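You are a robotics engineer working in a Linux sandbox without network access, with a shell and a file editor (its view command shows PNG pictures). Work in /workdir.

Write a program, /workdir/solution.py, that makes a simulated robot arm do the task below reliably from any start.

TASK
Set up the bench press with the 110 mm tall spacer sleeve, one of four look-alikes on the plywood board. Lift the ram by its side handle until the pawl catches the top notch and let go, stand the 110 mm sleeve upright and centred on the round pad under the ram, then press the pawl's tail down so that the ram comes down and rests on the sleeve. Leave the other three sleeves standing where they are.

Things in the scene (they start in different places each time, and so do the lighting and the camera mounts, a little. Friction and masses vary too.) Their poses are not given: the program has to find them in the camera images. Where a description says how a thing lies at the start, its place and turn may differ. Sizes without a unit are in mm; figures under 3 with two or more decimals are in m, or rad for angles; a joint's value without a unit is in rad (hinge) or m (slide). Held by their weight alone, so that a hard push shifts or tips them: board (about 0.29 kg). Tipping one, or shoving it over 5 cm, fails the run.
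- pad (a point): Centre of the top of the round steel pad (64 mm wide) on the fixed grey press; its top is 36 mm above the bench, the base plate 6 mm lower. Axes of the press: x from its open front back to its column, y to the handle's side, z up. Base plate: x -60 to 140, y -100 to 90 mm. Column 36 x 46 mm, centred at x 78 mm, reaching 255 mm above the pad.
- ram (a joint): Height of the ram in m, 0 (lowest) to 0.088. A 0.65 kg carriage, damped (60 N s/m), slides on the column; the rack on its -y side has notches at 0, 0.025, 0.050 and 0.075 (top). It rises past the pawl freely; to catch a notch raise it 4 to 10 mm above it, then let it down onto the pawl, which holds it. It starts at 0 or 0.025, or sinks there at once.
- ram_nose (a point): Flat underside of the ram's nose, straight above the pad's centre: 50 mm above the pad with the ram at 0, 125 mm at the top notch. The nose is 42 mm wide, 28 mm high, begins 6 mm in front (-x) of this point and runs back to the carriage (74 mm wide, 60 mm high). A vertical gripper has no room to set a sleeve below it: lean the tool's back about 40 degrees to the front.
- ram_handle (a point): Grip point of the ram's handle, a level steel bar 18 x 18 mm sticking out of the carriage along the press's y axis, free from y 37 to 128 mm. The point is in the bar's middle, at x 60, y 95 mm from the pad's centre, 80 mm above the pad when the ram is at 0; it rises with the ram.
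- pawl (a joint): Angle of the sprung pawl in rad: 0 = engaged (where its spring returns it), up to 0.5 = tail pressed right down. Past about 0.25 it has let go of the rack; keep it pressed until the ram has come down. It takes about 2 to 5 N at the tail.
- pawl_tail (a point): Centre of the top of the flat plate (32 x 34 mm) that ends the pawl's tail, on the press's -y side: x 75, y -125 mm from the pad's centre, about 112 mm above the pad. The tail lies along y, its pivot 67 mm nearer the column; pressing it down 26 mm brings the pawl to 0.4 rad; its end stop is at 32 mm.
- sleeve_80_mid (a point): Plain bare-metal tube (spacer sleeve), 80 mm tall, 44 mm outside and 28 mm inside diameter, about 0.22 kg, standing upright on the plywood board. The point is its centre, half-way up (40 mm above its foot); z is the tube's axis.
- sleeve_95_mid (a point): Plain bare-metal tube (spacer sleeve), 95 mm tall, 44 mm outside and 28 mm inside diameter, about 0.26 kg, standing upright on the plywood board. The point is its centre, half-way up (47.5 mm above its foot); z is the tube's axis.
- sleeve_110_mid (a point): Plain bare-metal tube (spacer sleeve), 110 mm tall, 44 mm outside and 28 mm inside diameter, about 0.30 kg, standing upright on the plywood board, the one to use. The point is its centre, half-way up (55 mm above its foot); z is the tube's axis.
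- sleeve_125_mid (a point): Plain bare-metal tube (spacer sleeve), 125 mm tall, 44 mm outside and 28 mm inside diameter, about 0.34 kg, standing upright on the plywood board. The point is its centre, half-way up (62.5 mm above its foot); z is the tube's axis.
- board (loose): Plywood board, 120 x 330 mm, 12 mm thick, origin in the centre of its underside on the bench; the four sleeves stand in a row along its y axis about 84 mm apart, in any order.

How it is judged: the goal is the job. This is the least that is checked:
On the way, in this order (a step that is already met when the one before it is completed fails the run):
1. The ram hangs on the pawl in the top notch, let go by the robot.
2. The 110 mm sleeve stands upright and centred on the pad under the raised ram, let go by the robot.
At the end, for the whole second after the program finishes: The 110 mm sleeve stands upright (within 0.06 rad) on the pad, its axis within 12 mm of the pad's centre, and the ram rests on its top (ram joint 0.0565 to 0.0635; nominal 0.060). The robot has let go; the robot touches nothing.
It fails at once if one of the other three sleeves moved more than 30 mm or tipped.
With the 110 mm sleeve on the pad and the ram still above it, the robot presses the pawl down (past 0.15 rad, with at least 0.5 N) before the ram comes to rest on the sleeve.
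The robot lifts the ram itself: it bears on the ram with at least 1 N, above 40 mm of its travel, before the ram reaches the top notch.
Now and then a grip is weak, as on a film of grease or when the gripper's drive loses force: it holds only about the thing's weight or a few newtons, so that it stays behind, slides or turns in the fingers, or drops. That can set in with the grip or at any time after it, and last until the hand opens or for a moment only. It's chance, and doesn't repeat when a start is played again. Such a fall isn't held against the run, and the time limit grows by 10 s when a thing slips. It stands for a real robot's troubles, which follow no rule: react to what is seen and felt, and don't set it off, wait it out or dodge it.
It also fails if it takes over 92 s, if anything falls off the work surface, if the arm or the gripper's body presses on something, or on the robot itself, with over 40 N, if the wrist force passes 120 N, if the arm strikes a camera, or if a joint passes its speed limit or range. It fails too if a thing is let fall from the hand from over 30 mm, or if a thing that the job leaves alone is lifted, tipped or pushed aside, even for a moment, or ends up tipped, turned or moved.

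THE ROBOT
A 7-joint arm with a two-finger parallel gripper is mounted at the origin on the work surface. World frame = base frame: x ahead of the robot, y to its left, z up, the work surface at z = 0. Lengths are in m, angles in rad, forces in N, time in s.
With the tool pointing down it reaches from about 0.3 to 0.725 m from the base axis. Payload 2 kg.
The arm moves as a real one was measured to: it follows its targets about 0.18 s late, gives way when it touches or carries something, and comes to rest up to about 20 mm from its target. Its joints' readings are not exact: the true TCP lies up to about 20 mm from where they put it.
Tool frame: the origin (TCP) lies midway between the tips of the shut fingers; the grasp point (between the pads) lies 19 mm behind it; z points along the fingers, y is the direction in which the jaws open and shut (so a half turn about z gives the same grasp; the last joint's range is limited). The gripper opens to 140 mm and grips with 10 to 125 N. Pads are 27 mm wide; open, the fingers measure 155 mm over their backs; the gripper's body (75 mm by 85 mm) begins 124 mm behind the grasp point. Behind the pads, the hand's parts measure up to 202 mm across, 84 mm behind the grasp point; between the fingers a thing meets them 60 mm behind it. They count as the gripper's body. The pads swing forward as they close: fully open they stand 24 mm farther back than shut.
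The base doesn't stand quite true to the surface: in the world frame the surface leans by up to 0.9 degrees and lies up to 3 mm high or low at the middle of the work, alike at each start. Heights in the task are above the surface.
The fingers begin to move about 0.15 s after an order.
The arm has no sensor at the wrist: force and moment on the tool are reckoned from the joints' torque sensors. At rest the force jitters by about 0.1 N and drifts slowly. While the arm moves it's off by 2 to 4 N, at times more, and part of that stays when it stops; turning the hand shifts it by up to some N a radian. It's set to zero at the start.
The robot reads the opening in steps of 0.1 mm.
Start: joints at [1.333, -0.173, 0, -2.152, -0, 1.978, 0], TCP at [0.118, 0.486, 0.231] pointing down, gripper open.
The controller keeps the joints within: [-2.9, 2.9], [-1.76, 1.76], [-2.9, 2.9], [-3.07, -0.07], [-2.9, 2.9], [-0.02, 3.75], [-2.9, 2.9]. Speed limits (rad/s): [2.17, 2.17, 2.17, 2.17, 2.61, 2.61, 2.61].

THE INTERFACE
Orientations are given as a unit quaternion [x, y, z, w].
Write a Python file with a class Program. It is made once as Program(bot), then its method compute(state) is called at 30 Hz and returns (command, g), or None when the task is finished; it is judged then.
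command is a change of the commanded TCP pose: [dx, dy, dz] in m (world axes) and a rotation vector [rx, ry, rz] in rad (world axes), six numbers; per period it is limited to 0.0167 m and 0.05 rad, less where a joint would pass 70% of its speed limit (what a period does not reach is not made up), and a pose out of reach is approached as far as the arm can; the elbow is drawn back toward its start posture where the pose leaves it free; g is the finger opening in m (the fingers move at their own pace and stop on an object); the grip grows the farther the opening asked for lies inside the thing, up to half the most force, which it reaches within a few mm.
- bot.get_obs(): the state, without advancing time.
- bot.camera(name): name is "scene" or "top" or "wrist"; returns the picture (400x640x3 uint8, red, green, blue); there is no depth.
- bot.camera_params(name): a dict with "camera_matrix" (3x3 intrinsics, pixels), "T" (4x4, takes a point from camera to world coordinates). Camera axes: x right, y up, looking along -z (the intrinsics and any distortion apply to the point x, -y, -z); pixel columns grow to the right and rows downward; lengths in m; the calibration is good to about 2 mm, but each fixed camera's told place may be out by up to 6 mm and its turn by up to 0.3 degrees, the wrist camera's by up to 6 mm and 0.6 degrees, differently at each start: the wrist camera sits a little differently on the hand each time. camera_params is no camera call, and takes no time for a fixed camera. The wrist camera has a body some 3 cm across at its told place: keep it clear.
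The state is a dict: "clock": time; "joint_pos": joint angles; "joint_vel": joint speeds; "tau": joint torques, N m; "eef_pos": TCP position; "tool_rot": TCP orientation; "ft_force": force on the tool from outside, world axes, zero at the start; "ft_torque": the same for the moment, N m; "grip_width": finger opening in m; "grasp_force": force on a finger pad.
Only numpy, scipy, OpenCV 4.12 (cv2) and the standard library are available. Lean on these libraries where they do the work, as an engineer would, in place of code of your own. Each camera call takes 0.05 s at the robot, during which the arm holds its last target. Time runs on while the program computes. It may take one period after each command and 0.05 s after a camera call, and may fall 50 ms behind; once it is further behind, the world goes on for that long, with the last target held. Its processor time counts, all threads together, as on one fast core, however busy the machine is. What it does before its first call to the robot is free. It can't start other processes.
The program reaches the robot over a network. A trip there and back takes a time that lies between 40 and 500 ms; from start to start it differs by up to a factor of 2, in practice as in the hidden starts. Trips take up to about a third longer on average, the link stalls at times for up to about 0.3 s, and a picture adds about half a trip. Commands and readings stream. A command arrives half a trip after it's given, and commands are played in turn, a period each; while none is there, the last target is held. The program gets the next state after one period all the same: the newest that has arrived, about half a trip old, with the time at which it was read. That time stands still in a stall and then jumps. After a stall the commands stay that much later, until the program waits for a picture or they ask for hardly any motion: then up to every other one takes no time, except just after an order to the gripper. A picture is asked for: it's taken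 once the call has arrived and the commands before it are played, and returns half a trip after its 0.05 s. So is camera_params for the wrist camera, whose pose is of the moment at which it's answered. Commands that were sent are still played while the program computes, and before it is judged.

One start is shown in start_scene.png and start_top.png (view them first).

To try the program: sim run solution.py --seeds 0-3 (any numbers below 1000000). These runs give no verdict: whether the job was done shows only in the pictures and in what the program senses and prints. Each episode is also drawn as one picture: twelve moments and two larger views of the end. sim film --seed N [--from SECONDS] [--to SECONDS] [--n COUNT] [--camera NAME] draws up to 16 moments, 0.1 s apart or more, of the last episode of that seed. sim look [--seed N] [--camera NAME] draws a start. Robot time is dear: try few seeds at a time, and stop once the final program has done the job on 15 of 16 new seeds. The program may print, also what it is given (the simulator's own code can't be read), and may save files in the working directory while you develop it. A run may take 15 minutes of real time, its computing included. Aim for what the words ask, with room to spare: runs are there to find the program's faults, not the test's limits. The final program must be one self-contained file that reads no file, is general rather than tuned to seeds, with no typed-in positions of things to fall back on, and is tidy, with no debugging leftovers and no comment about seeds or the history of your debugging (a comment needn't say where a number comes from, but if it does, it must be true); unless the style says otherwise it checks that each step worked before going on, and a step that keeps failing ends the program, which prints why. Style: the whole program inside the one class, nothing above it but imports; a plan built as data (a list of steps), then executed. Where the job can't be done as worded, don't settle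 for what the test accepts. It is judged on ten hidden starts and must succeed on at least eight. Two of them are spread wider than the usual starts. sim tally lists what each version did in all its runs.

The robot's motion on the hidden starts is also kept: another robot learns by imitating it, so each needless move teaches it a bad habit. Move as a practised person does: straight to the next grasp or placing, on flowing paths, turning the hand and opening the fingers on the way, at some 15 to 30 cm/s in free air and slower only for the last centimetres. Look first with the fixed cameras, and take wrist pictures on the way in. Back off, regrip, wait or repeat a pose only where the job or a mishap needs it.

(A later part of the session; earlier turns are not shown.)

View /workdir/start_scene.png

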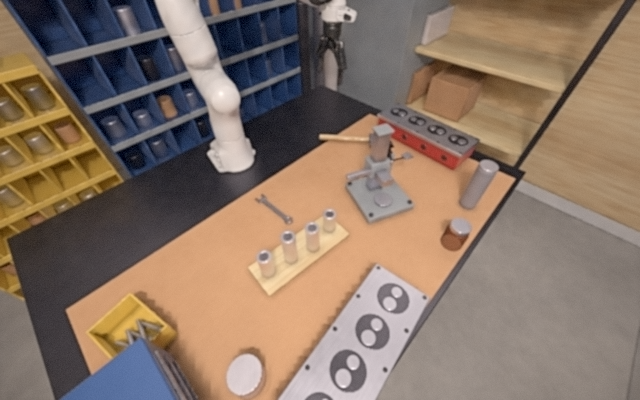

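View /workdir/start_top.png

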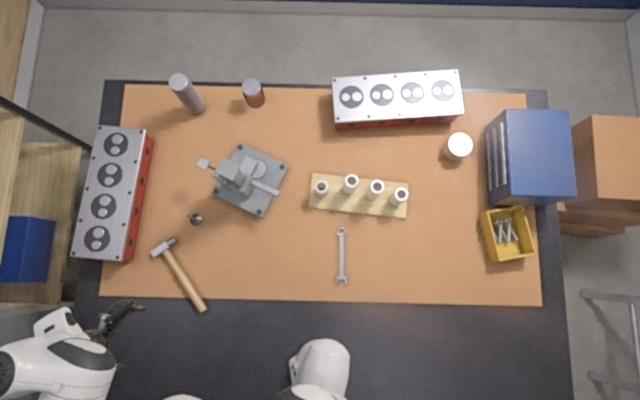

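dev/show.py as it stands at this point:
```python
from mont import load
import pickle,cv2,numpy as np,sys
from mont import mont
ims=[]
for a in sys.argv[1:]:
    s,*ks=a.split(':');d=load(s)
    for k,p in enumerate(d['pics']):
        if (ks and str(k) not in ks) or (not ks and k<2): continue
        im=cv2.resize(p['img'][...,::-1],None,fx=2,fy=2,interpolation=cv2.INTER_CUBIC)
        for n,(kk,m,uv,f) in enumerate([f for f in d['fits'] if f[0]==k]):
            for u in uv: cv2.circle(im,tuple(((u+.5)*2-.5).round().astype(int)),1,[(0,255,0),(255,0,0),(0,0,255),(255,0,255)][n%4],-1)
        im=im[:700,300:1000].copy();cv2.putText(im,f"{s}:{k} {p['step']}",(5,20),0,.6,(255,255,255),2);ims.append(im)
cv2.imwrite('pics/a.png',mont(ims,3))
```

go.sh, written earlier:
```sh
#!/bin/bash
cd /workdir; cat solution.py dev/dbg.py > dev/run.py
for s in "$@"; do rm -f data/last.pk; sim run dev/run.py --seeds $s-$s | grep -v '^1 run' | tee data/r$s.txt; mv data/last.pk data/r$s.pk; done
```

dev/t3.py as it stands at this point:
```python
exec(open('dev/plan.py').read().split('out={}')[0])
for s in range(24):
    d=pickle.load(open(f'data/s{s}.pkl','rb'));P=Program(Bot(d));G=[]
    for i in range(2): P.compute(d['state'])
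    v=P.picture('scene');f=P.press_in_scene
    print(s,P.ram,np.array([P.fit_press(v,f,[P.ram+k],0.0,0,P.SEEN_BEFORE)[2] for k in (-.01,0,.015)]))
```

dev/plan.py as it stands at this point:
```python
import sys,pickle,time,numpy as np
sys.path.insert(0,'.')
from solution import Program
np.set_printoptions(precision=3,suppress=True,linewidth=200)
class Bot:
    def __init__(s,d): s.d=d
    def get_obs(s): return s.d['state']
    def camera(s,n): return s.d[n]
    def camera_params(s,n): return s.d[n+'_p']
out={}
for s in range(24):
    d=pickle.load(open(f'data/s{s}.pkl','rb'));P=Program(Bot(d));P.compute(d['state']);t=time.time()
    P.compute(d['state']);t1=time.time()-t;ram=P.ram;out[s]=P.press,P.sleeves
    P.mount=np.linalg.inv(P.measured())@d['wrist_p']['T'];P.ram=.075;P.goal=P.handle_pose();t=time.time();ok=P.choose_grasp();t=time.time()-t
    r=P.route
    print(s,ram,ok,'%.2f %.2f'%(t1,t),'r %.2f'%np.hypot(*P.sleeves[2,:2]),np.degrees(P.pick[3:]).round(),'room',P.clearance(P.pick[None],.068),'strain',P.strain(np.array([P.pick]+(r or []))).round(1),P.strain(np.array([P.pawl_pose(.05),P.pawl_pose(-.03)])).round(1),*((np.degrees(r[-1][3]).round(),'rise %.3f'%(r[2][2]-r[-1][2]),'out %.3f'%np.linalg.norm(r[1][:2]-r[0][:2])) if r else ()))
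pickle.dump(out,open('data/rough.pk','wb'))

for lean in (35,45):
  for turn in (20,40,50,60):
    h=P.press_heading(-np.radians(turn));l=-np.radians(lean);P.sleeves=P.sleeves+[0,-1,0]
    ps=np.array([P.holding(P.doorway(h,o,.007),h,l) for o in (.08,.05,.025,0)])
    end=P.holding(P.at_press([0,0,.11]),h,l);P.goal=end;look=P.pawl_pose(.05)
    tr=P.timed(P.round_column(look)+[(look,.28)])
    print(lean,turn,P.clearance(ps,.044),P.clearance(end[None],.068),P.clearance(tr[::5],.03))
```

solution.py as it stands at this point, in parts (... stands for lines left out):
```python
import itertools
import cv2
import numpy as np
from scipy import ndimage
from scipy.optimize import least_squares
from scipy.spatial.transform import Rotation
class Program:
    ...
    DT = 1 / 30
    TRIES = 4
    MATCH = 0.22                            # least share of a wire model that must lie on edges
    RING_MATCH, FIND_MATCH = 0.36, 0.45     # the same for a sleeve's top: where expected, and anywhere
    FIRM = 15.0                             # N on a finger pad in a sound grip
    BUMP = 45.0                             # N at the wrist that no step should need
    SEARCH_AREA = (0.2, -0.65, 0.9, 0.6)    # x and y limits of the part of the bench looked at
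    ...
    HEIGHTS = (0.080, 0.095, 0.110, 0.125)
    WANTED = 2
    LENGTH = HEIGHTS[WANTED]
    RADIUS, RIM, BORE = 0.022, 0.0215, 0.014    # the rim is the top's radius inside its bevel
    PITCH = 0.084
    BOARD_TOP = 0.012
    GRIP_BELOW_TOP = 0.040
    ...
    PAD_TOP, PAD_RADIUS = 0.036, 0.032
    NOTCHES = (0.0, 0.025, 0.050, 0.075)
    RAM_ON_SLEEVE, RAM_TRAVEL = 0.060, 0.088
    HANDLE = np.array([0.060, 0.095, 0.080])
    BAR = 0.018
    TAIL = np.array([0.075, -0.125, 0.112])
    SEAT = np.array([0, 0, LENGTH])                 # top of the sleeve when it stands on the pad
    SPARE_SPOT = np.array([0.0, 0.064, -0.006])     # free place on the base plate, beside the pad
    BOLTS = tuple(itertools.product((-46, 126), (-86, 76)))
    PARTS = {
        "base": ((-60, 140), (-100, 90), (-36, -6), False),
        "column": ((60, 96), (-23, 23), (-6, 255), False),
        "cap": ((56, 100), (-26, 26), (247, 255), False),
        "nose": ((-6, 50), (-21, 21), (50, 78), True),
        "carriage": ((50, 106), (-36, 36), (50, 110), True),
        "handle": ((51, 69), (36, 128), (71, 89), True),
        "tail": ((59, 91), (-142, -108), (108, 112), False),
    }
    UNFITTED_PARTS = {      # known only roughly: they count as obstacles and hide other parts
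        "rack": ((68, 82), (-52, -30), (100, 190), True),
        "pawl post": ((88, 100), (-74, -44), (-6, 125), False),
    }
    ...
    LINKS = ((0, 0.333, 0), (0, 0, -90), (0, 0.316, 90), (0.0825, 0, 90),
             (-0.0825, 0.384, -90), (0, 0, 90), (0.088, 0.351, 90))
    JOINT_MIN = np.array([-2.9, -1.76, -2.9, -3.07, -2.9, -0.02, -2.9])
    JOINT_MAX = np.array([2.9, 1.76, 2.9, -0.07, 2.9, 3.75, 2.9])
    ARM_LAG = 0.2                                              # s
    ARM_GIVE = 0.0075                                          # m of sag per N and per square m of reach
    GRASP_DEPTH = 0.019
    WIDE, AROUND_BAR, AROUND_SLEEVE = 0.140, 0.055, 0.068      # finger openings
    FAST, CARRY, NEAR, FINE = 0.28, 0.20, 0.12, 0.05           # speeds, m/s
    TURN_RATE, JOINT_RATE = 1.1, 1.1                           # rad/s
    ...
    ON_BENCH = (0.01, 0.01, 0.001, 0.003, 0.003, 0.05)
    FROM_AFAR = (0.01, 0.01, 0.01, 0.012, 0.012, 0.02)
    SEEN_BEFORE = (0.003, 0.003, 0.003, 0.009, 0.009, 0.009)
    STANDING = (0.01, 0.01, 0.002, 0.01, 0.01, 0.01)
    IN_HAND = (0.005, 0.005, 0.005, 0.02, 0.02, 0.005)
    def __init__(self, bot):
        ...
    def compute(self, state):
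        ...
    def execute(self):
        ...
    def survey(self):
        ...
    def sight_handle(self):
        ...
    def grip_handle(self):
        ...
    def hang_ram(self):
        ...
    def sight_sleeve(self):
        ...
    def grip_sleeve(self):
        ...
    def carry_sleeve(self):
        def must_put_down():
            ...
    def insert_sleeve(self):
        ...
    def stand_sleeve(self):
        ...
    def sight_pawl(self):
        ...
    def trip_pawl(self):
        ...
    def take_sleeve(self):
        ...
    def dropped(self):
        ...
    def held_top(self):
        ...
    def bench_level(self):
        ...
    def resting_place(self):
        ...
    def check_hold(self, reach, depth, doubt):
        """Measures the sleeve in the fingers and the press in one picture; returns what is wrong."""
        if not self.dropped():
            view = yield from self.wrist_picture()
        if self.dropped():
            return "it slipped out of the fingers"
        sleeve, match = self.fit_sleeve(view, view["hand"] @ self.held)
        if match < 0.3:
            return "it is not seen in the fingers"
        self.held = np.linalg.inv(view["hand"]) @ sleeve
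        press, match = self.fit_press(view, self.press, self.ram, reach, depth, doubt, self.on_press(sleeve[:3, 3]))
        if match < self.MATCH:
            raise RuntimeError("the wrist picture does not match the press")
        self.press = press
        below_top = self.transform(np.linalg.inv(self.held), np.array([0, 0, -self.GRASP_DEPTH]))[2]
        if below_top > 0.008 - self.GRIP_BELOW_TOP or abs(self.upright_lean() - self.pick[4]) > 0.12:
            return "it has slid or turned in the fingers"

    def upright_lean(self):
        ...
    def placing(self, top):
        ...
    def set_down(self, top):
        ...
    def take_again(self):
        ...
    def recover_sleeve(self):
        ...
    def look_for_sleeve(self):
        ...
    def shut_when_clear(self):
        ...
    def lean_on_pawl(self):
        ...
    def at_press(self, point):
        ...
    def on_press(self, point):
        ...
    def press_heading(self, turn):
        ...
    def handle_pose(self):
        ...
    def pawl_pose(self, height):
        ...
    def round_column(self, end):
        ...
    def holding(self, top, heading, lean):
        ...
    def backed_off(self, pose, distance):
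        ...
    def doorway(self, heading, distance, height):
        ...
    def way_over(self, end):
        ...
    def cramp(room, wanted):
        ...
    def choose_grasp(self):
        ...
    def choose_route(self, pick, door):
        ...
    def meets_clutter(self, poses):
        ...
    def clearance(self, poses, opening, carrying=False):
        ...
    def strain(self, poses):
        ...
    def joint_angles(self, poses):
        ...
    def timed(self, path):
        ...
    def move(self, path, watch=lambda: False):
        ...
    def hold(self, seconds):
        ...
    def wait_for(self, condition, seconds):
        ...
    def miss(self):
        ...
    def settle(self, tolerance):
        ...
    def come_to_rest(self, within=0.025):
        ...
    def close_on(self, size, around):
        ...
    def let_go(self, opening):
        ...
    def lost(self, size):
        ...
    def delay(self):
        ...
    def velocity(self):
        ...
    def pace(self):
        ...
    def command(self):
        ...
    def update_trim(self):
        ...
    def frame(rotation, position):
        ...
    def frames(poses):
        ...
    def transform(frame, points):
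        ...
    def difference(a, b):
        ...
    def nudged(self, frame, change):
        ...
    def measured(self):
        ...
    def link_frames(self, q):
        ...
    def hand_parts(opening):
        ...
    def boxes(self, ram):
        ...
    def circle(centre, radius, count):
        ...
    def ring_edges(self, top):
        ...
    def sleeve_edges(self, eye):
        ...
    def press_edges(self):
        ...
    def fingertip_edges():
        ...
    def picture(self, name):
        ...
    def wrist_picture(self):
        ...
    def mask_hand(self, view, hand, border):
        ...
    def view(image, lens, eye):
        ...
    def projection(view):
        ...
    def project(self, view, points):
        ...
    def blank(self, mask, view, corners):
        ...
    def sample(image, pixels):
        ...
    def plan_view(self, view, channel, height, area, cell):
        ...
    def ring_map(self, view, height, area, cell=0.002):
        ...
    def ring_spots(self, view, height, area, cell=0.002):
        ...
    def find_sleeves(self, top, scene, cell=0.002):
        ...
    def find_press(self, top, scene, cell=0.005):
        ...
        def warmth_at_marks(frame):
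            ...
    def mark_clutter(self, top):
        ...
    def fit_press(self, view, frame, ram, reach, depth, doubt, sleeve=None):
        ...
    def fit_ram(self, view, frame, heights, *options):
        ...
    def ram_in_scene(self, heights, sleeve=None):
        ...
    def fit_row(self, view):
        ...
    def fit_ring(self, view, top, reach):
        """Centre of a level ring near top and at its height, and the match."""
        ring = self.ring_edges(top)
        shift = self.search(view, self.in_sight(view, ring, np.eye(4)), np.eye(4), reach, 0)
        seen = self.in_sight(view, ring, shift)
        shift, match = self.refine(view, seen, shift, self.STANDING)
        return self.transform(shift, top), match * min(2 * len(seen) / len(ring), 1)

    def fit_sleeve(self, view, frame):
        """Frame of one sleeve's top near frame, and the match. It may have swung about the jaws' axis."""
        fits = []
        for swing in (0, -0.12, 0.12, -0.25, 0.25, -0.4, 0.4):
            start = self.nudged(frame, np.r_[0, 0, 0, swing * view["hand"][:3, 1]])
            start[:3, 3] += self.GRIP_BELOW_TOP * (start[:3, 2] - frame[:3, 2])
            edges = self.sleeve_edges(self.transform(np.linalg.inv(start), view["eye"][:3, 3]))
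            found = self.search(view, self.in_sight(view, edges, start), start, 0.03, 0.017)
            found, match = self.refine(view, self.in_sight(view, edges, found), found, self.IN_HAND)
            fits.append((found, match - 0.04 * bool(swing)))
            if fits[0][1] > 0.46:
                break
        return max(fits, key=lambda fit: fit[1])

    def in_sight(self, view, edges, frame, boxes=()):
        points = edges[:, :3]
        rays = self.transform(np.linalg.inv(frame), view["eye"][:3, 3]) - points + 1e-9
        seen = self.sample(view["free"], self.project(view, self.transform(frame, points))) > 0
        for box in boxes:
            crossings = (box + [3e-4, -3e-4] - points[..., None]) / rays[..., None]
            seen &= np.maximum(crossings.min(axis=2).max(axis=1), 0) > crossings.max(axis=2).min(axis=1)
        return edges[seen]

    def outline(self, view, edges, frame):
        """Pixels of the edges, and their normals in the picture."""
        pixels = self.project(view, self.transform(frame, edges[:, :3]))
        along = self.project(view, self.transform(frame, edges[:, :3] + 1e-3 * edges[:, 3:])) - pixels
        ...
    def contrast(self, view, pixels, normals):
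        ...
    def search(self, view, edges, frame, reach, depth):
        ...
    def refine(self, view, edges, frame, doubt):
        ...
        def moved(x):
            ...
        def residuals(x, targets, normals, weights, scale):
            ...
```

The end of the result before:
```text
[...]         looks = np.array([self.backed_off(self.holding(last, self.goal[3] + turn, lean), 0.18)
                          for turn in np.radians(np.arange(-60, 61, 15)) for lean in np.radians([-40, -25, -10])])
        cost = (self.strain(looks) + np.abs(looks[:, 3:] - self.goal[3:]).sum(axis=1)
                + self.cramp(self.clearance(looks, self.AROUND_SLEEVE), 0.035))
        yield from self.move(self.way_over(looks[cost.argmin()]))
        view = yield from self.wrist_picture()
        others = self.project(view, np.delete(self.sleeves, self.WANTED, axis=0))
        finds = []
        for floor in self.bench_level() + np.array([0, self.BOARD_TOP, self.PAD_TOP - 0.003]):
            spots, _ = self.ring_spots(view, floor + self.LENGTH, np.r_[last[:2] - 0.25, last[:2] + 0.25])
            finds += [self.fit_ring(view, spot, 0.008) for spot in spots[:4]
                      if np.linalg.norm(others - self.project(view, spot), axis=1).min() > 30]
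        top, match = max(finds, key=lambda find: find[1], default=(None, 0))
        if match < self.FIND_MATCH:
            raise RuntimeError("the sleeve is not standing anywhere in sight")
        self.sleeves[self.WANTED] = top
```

```bash
cd /workdir && sed -i 's/match - 0.04 \* bool(swing)/match - 0.07 * bool(swing)/' solution.py && python3 dev/t.py | tail -3; sim run solution.py --seeds 100-103
```

```text
2 [[ 0.02   0.007  0.003 -1.804 -6.113 -7.137 -0.233]
 [ 0.021  0.01   0.008 -0.405 -0.651 -1.989 -0.094]
 [ 0.023  0.018  0.018 -0.    -0.01  -0.    -0.066]]
seed 100: ran (31.75 s, 1.5 s of it while the program computed)
  peaks (forces smoothed over 0.04 s; joint_speed as a share of its limit): {'wrist_N': 16.19, 'joint_speed': 0.48}
  printed:
    Done: the ram rests on the 110 mm sleeve.
seed 101: ran (33.56 s, 1.69 s of it while the program computed)
  peaks (forces smoothed over 0.04 s; joint_speed as a share of its limit): {'wrist_N': 16.37, 'joint_speed': 0.44}
  printed:
    Could not bring the sleeve under the ram: it has slid or turned in the fingers.
    Could not sight the sleeve: it is not standing where it was expected.
    Giving up at 'sight the sleeve': the sleeve is not standing anywhere in sight.
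seed 102: ran (32.08 s, 1.46 s of it while the program computed)
  peaks (forces smoothed over 0.04 s; joint_speed as a share of its limit): {'wrist_N': 15.17, 'joint_speed': 0.52}
  printed:
    Done: the ram rests on the 110 mm sleeve.
seed 103: ran (36.14 s, 1.72 s of it while the program computed)
  peaks (forces smoothed over 0.04 s; joint_speed as a share of its limit): {'wrist_N': 15.91, 'joint_speed': 0.49}
  printed:
    Could not survey the bench: no row of four sleeves in the pictures.
    Done: the ram rests on the 110 mm sleeve.
seed 100 drawn, picture: /workdir/pics/film_53_100.png
seed 101 drawn, picture: /workdir/pics/film_53_101.png
seed 102 drawn, picture: /workdir/pics/film_53_102.png
seed 103 drawn, picture: /workdir/pics/film_53_103.png
4 run
```

```bash
cd /workdir && sim film --seed 101 --from 18 --to 33 --n 16 --camera wrist
```

View /workdir/pics/film_53_101.png

View /workdir/pics/film_53_103.png

```text
picture: /workdir/pics/part_4_101.png
```

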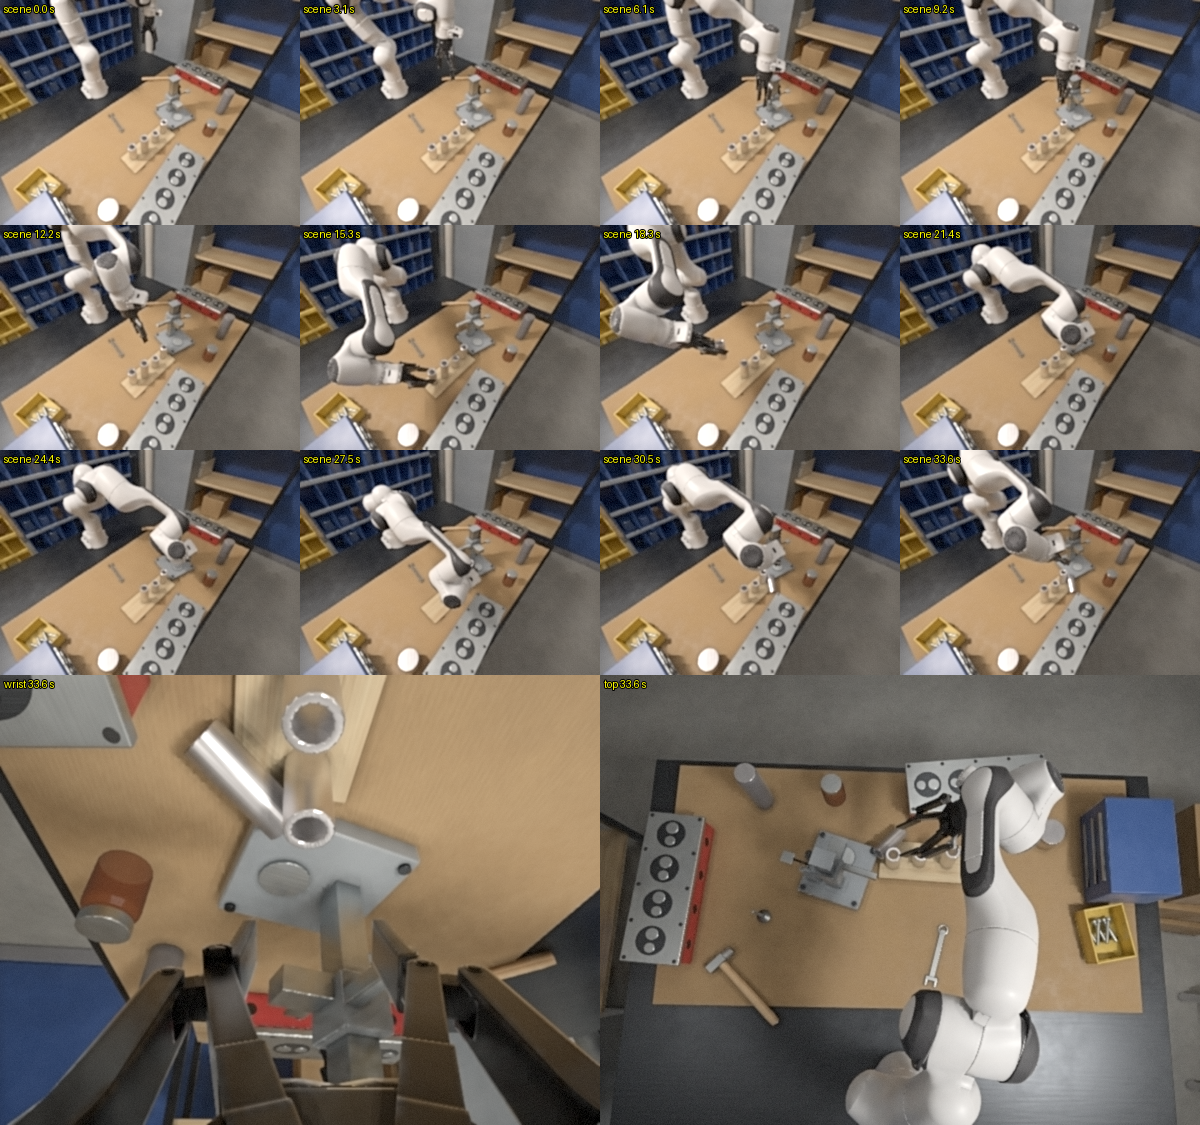

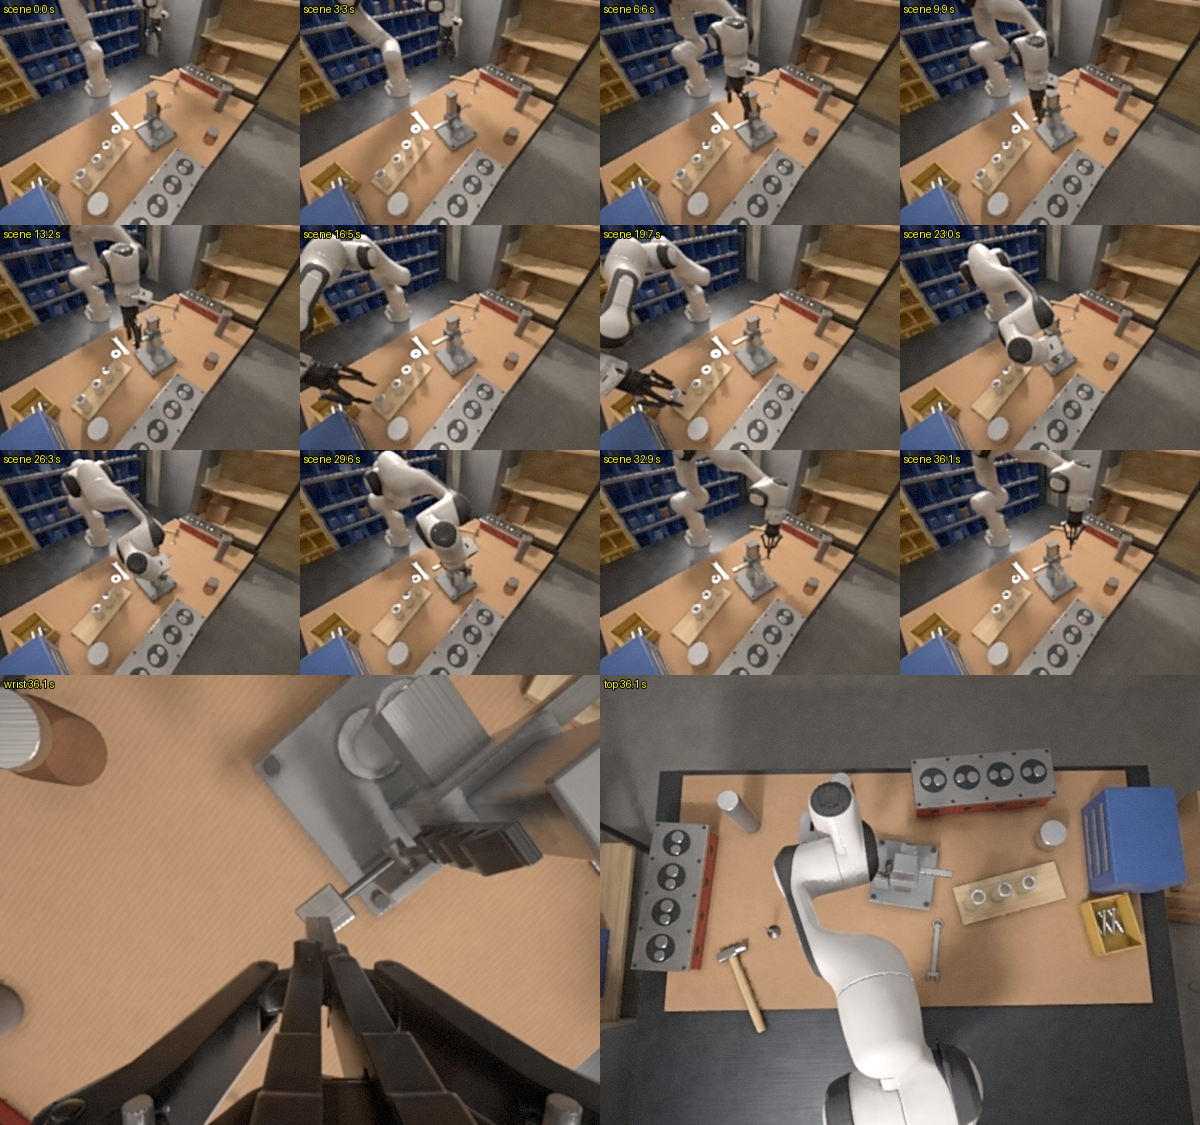

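View /workdir/pics/part_4_101.png

```bash
cd /workdir && cat dev/grab.py; dev/go.sh 101; python3 dev/show.py 101:5:6:7:8
```

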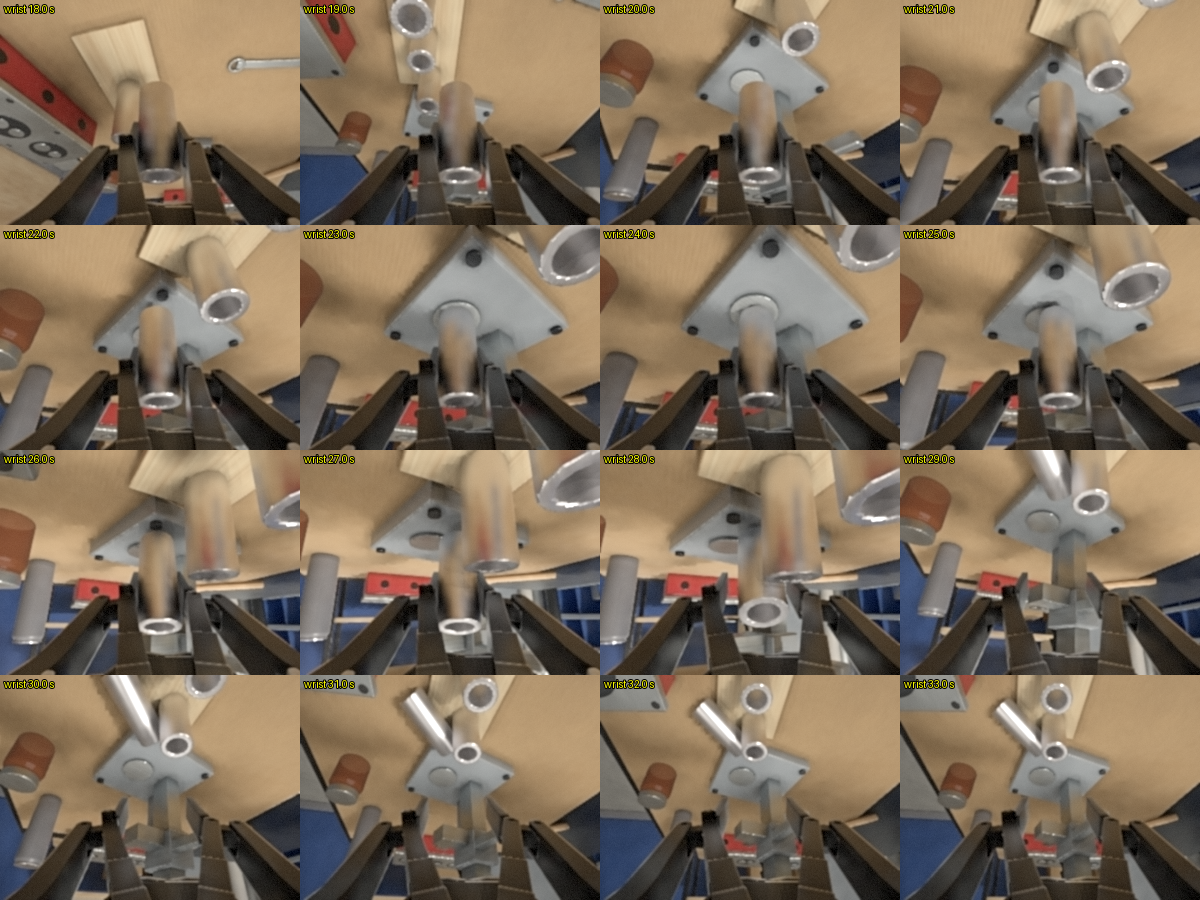

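```text
import numpy as np, pickle, os, time
class Program:
    def __init__(s,bot):
        s.bot=bot
    def compute(s,state):
        d={'state':state}
        for n in ('top','scene','wrist'):
            d[n]=s.bot.camera(n); d[n+'_p']=s.bot.camera_params(n)
        k=len([f for f in os.listdir('/workdir/data') if f.startswith('g')])
        pickle.dump(d,open('/workdir/data/g%d_%d.pkl'%(k,time.time_ns()),'wb'))
        np.set_printoptions(precision=4,suppress=True)
        return None
seed 101: ran (33.98 s, 1.8 s of it while the program computed)
  peaks (forces smoothed over 0.04 s; joint_speed as a share of its limit): {'wrist_N': 16.34, 'joint_speed': 0.44}
  printed:
    0.0 survey the bench
       pic 0.16 moved 0.0   pic 0.20 moved 0.0   press d [ 1.8 -3.5 -0.6] rot [ 0.  -0.2 -2. ] ram 0.025 m [0.48, 0.49]
       press d [ 1.6 -1.5  1.1] rot [ 0.1 -0.1  0.3] ram 0.025 m [0.4, 0.52]
    0.6 sight the handle
       pic 0.27 moved 0.9   press d [14.7 -7.5  3.1] rot [ 0.6 -1.5 -0.7] ram 0.025 m [0.36, 0.45]
    4.9 grip the handle
    7.0 hang the ram on the top notch
       pic 0.37 moved 0.1   press d [-0.6  1.3 -0.8] rot [-1.1  0.4 -0. ] ram 0.075 m [0.32, 0.38, 0.41, 0.51]
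    10.4 sight the sleeve
       pic 0.23 moved 2.9   ring d [ 0.5  0.2 -0.1] [  2.1  -5.  -11.9] m 0.51 pick [ 74.2 -40. ]
    14.0 grip the sleeve
    16.5 carry the sleeve to the press
       pic 0.25 moved 1.7   sleeve d [ 0.6 -3.   5.5] rot [0.1 1.  0. ] onpress [-35.8  70.5 138.7] [-30.   71.3  28.9] m [0.56]
       press d [-8.9 -1.6 -7.5] rot [-0.7  0.6  0.1] m 0.44
    20.9 bring the sleeve under the ram
       pic 0.23 moved 2.6   sleeve d [-0.2 -0.5  0.1] rot [ 0.  -0.2  0. ] onpress [ -0.4   3.5 117.9] [0.6 0.4 7.9] m [0.44, 0.28, 0.28, 0.42, 0.29, 0.51, 0.26]
       press d [ 1.2 -0.1  1.7] rot [0.9 0.2 0.2] m 0.44
    23.5 stand the sleeve on the pad
       pic 0.21 moved 0.6   press d [ 0.3 -0.3  1. ] rot [ 0.4  0.1 -0. ] m 0.44
       sleeve d [-3.  -0.8  1. ] rot [-0.1 -0.  -0. ] onpress [  2.6   1.7 111. ] [2.4 1.8 1. ] m [0.46]
    25.5 sight the pawl
       pic 0.31 moved 3.4   press d [6.2 3.4 9.7] rot [ 0.1 -1.4 -0.5] m 0.46
    29.2 trip the pawl
       pic 0.29 moved 0.2   press d [ 0.8 -1.   0.3] rot [ 0. -0. -0.] ram 0.06 m [0.35, 0.4, 0.5, 0.44]
    Done: the ram rests on the 110 mm sleeve.
seed 101 drawn, picture: /workdir/pics/film_54_101.png
```

```bash
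cd /workdir && python3 - <<'E'
s=open('solution.py').read()
def rep(a,b):
    global s
    assert s.count(a)==1,a
    s=s.replace(a,b)
a=s.index("    def fit_sleeve(self, view, frame):");b=s.index("    def in_sight")
s=s[:a]+'''    def fit_sleeve(self, view, frame):
        """Frame of one sleeve's top near frame, and the match."""
        edges = self.sleeve_edges(self.transform(np.linalg.inv(frame), view["eye"][:3, 3]))
        found = self.search(view, self.in_sight(view, edges, frame), frame, 0.03, 0.017)
        return self.refine(view, self.in_sight(view, edges, found), found, self.IN_HAND)

    def fit_held(self, view):
        """Fits the gripped sleeve; unless it plainly sits as before, also swung about the jaws' axis."""
        frame = view["hand"] @ self.held
        found, match = self.fit_sleeve(view, frame)
        unmoved = np.linalg.norm(found[:3, 3] - frame[:3, 3]) < 0.003
        if match > (0.3 if unmoved else 0.46):
            return found, match
        fits = [(found, match)]
        for swing in (-0.12, 0.12, -0.25, 0.25, -0.4, 0.4):
            start = self.nudged(frame, np.r_[0, 0, 0, swing * view["hand"][:3, 1]])
            start[:3, 3] += self.GRIP_BELOW_TOP * (start[:3, 2] - frame[:3, 2])
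            found, match = self.fit_sleeve(view, start)
            fits.append((found, match - 0.07))
        return max(fits, key=lambda fit: fit[1])

'''+s[b:]
rep('self.fit_sleeve(view, view["hand"] @ self.held)','self.fit_held(view)')
open('solution.py','w').write(s)
E
ls data/g* 2>/dev/null | wc -l; rm -f data/g*.pkl; for s in 103 $(seq 200 229); do sim run dev/grab.py --seeds $s-$s >/dev/null; mv data/g*.pkl data/s$s.pkl; done; ls data/s*.pkl | wc -l; python3 dev/show.py 101:6 16:6 19:9
```

```bash
cd /workdir && cat > dev/sv.py <<'E'
exec(open('dev/plan.py').read().split('out={}')[0])
import glob,itertools
for s in sorted(int(f[6:-4]) for f in glob.glob('data/s*.pkl')):
    d=pickle.load(open(f'data/s{s}.pkl','rb'));P=Program(Bot(d));P.state=d['state'];P.sent=[np.eye(4)]
    top,scene=P.picture('top'),P.picture('scene')
    sp,sc=P.ring_spots(top,.012+.1025,P.SEARCH_AREA)
    sl=P.find_sleeves(top,scene)
    if sl is None: print(s,'NONE');print(np.c_[sp,sc]);continue
    dd=np.linalg.norm(sp[:,None,:2]-sl[None,:,:2],axis=2);i=dd.argmin(0);row=sp[i,:2]-sp[i,:2].mean(0);al,ac=np.linalg.svd(row)[2]@row.T
    r2=sl[:,:2]-sl[:,:2].mean(0);al2,ac2=np.linalg.svd(r2)[2]@r2.T
    print(s,'rank',i,'sc',sc[i].round(2),'other',np.delete(sc,i)[:2].round(2),'pitch',(np.diff(np.sort(al))*1000).round(),(np.diff(np.sort(al2))*1000).round(),'ac',(abs(ac).max()*1000).round())
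E
python3 dev/sv.py
```

```text
0
55
```

```text
0 rank [3 1 4 0] sc [0.2  0.21 0.17 0.22] other [0.2  0.14] pitch [94. 72. 92.] [92. 78. 80.] ac 4.0
1 rank [3 4 0 1] sc [0.17 0.16 0.22 0.2 ] other [0.19 0.14] pitch [92. 84. 65.] [87. 87. 75.] ac 25.0
2 rank [1 5 3 2] sc [0.26 0.16 0.18 0.22] other [0.32 0.17] pitch [83. 89. 89.] [79. 93. 78.] ac 20.0
3 rank [3 1 4 0] sc [0.21 0.21 0.19 0.28] other [0.21 0.14] pitch [ 78.  77. 104.] [81. 70. 97.] ac 20.0
4 rank [1 3 2 0] sc [0.18 0.17 0.18 0.21] other [0.15 0.15] pitch [86. 76. 84.] [84. 77. 90.] ac 16.0
5 rank [1 4 3 2] sc [0.21 0.18 0.19 0.19] other [0.25 0.14] pitch [75. 85. 88.] [81. 85. 87.] ac 11.0
6 rank [2 3 0 1] sc [0.15 0.14 0.21 0.17] other [0.13 0.13] pitch [94. 70. 98.] [90. 78. 90.] ac 10.0
7 rank [3 0 2 4] sc [0.19 0.23 0.19 0.15] other [0.22 0.15] pitch [93. 71. 93.] [88. 80. 86.] ac 10.0
8 rank [0 2 4 3] sc [0.22 0.2  0.18 0.19] other [0.2  0.16] pitch [77. 90. 76.] [83. 88. 71.] ac 5.0
9 rank [2 4 1 3] sc [0.21 0.18 0.23 0.18] other [0.24 0.17] pitch [88. 72. 97.] [83. 79. 89.] ac 6.0
10 rank [2 1 3 5] sc [0.16 0.18 0.16 0.16] other [0.23 0.16] pitch [74. 75. 83.] [84. 80. 80.] ac 19.0
11 rank [2 1 4 3] sc [0.17 0.17 0.16 0.16] other [0.19 0.15] pitch [81. 73. 91.] [91. 78. 78.] ac 5.0
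12 rank [1 2 3 0] sc [0.23 0.18 0.16 0.27] other [0.15 0.15] pitch [90. 89. 79.] [82. 92. 76.] ac 15.0
13 rank [2 1 3 4] sc [0.24 0.24 0.23 0.21] other [0.25 0.14] pitch [77. 93. 70.] [80. 82. 74.] ac 9.0
14 rank [0 1 4 3] sc [0.31 0.29 0.25 0.27] other [0.28 0.2 ] pitch [92. 86. 76.] [88. 82. 84.] ac 16.0
15 rank [3 1 0 2] sc [0.23 0.25 0.26 0.24] other [0.19 0.15] pitch [74. 88. 86.] [81. 85. 82.] ac 25.0
16 rank [3 1 4 2] sc [0.22 0.26 0.21 0.24] other [0.27 0.2 ] pitch [68. 86. 87.] [83. 81. 84.] ac 4.0
17 rank [0 2 3 1] sc [0.22 0.19 0.18 0.2 ] other [0.17 0.15] pitch [75. 91. 92.] [74. 93. 86.] ac 18.0
18 rank [6 2 0 1] sc [0.14 0.21 0.21 0.21] other [0.16 0.15] pitch [80. 84. 86.] [87. 80. 84.] ac 8.0
19 rank [3 0 1 4] sc [0.2  0.26 0.24 0.2 ] other [0.22 0.16] pitch [76. 96. 75.] [79. 91. 81.] ac 19.0
20 rank [5 2 1 0] sc [0.16 0.18 0.2  0.21] other [0.17 0.17] pitch [82. 92. 72.] [87. 93. 73.] ac 7.0
21 rank [2 5 4 1] sc [0.16 0.14 0.14 0.17] other [0.2  0.15] pitch [83. 86. 80.] [85. 87. 79.] ac 7.0
22 rank [0 3 2 4] sc [0.25 0.18 0.19 0.16] other [0.22 0.14] pitch [85. 78. 87.] [82. 81. 86.] ac 7.0
23 rank [4 3 2 0] sc [0.23 0.23 0.24 0.3 ] other [0.24 0.17] pitch [78. 80. 95.] [78. 83. 86.] ac 9.0
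103 rank [9 6 0 5] sc [0.13 0.15 0.22 0.16] other [0.19 0.17] pitch [103.  73.  77.] [91. 79. 84.] ac 4.0
200 rank [2 1 3 0] sc [0.18 0.18 0.18 0.26] other [0.13 0.13] pitch [97. 75. 82.] [83. 80. 84.] ac 14.0
201 rank [5 3 2 0] sc [0.18 0.19 0.21 0.23] other [0.22 0.18] pitch [98. 64. 96.] [96. 70. 85.] ac 9.0
202 rank [3 2 4 1] sc [0.2  0.2  0.2  0.22] other [0.27 0.16] pitch [65. 98. 73.] [71. 86. 83.] ac 2.0
203 rank [3 2 1 0] sc [0.2  0.22 0.23 0.25] other [0.15 0.14] pitch [85. 75. 89.] [84. 79. 88.] ac 5.0
204 rank [4 2 0 1] sc [0.18 0.21 0.23 0.22] other [0.21 0.15] pitch [93. 73. 91.] [81. 85. 87.] ac 14.0
205 rank [3 1 8 7] sc [0.16 0.2  0.13 0.13] other [0.24 0.18] pitch [88. 80. 72.] [82. 83. 82.] ac 10.0
206 rank [0 4 2 1] sc [0.16 0.14 0.14 0.15] other [0.14 0.13] pitch [71. 78. 93.] [78. 74. 90.] ac 3.0
207 rank [0 4 2 3] sc [0.25 0.19 0.21 0.21] other [0.23 0.16] pitch [80. 76. 92.] [76. 82. 84.] ac 14.0
208 rank [3 1 0 2] sc [0.18 0.2  0.2  0.19] other [0.18 0.15] pitch [90. 76. 87.] [88. 82. 85.] ac 15.0
209 rank [2 1 3 4] sc [0.17 0.19 0.17 0.16] other [0.2  0.14] pitch [78. 74. 86.] [79. 77. 89.] ac 2.0
210 rank [1 0 3 2] sc [0.28 0.29 0.21 0.22] other [0.19 0.15] pitch [87. 86. 82.] [88. 83. 83.] ac 9.0
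211 rank [1 2 3 0] sc [0.21 0.21 0.2  0.26] other [0.14 0.13] pitch [85. 83. 85.] [78. 86. 84.] ac 19.0
212 rank [3 1 8 4] sc [0.13 0.18 0.1  0.13] other [0.26 0.15] pitch [64. 91. 85.] [73. 93. 80.] ac 9.0
213 rank [0 4 2 1] sc [0.22 0.18 0.2  0.2 ] other [0.2  0.14] pitch [90. 76. 78.] [86. 81. 74.] ac 7.0
214 rank [4 1 3 2] sc [0.17 0.19 0.17 0.19] other [0.2  0.11] pitch [96. 72. 88.] [84. 73. 97.] ac 16.0
215 rank [6 3 2 1] sc [0.16 0.16 0.17 0.17] other [0.21 0.16] pitch [87. 87. 71.] [82. 89. 79.] ac 12.0
216 rank [0 2 4 3] sc [0.25 0.2  0.17 0.17] other [0.21 0.14] pitch [94. 81. 87.] [92. 82. 86.] ac 10.0
217 rank [0 3 1 2] sc [0.28 0.16 0.23 0.19] other [0.15 0.14] pitch [74. 87. 84.] [85. 83. 78.] ac 17.0
218 rank [3 2 4 1] sc [0.22 0.22 0.2  0.24] other [0.26 0.12] pitch [94. 79. 79.] [86. 83. 82.] ac 8.0
219 rank [1 3 2 0] sc [0.22 0.2  0.21 0.23] other [0.2  0.16] pitch [88. 78. 92.] [86. 76. 87.] ac 9.0
220 rank [0 2 3 1] sc [0.26 0.24 0.23 0.26] other [0.2  0.17] pitch [79. 76. 89.] [84. 79. 87.] ac 10.0
221 rank [2 4 1 3] sc [0.18 0.17 0.18 0.17] other [0.19 0.15] pitch [84. 86. 71.] [87. 84. 78.] ac 18.0
222 rank [4 1 3 2] sc [0.14 0.16 0.14 0.15] other [0.18 0.11] pitch [88. 83. 79.] [82. 85. 83.] ac 11.0
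223 rank [3 1 4 0] sc [0.19 0.22 0.18 0.22] other [0.19 0.17] pitch [87. 74. 79.] [84. 84. 76.] ac 19.0
224 rank [4 6 3 0] sc [0.14 0.13 0.15 0.18] other [0.18 0.15] pitch [99. 78. 68.] [82. 84. 71.] ac 8.0
225 rank [0 1 2 3] sc [0.29 0.28 0.2  0.2 ] other [0.19 0.16] pitch [75. 98. 71.] [79. 88. 75.] ac 11.0
226 rank [2 3 0 4] sc [0.22 0.21 0.23 0.2 ] other [0.22 0.18] pitch [89. 78. 79.] [94. 77. 79.] ac 14.0
227 rank [0 1 3 2] sc [0.23 0.22 0.22 0.22] other [0.17 0.13] pitch [93. 77. 94.] [88. 81. 83.] ac 8.0
228 rank [3 2 1 0] sc [0.19 0.22 0.27 0.27] other [0.17 0.16] pitch [81. 94. 85.] [80. 87. 90.] ac 20.0
229 rank [0 2 4 3] sc [0.2  0.18 0.16 0.17] other [0.19 0.15] pitch [81. 85. 71.] [82. 81. 73.] ac 7.0
```

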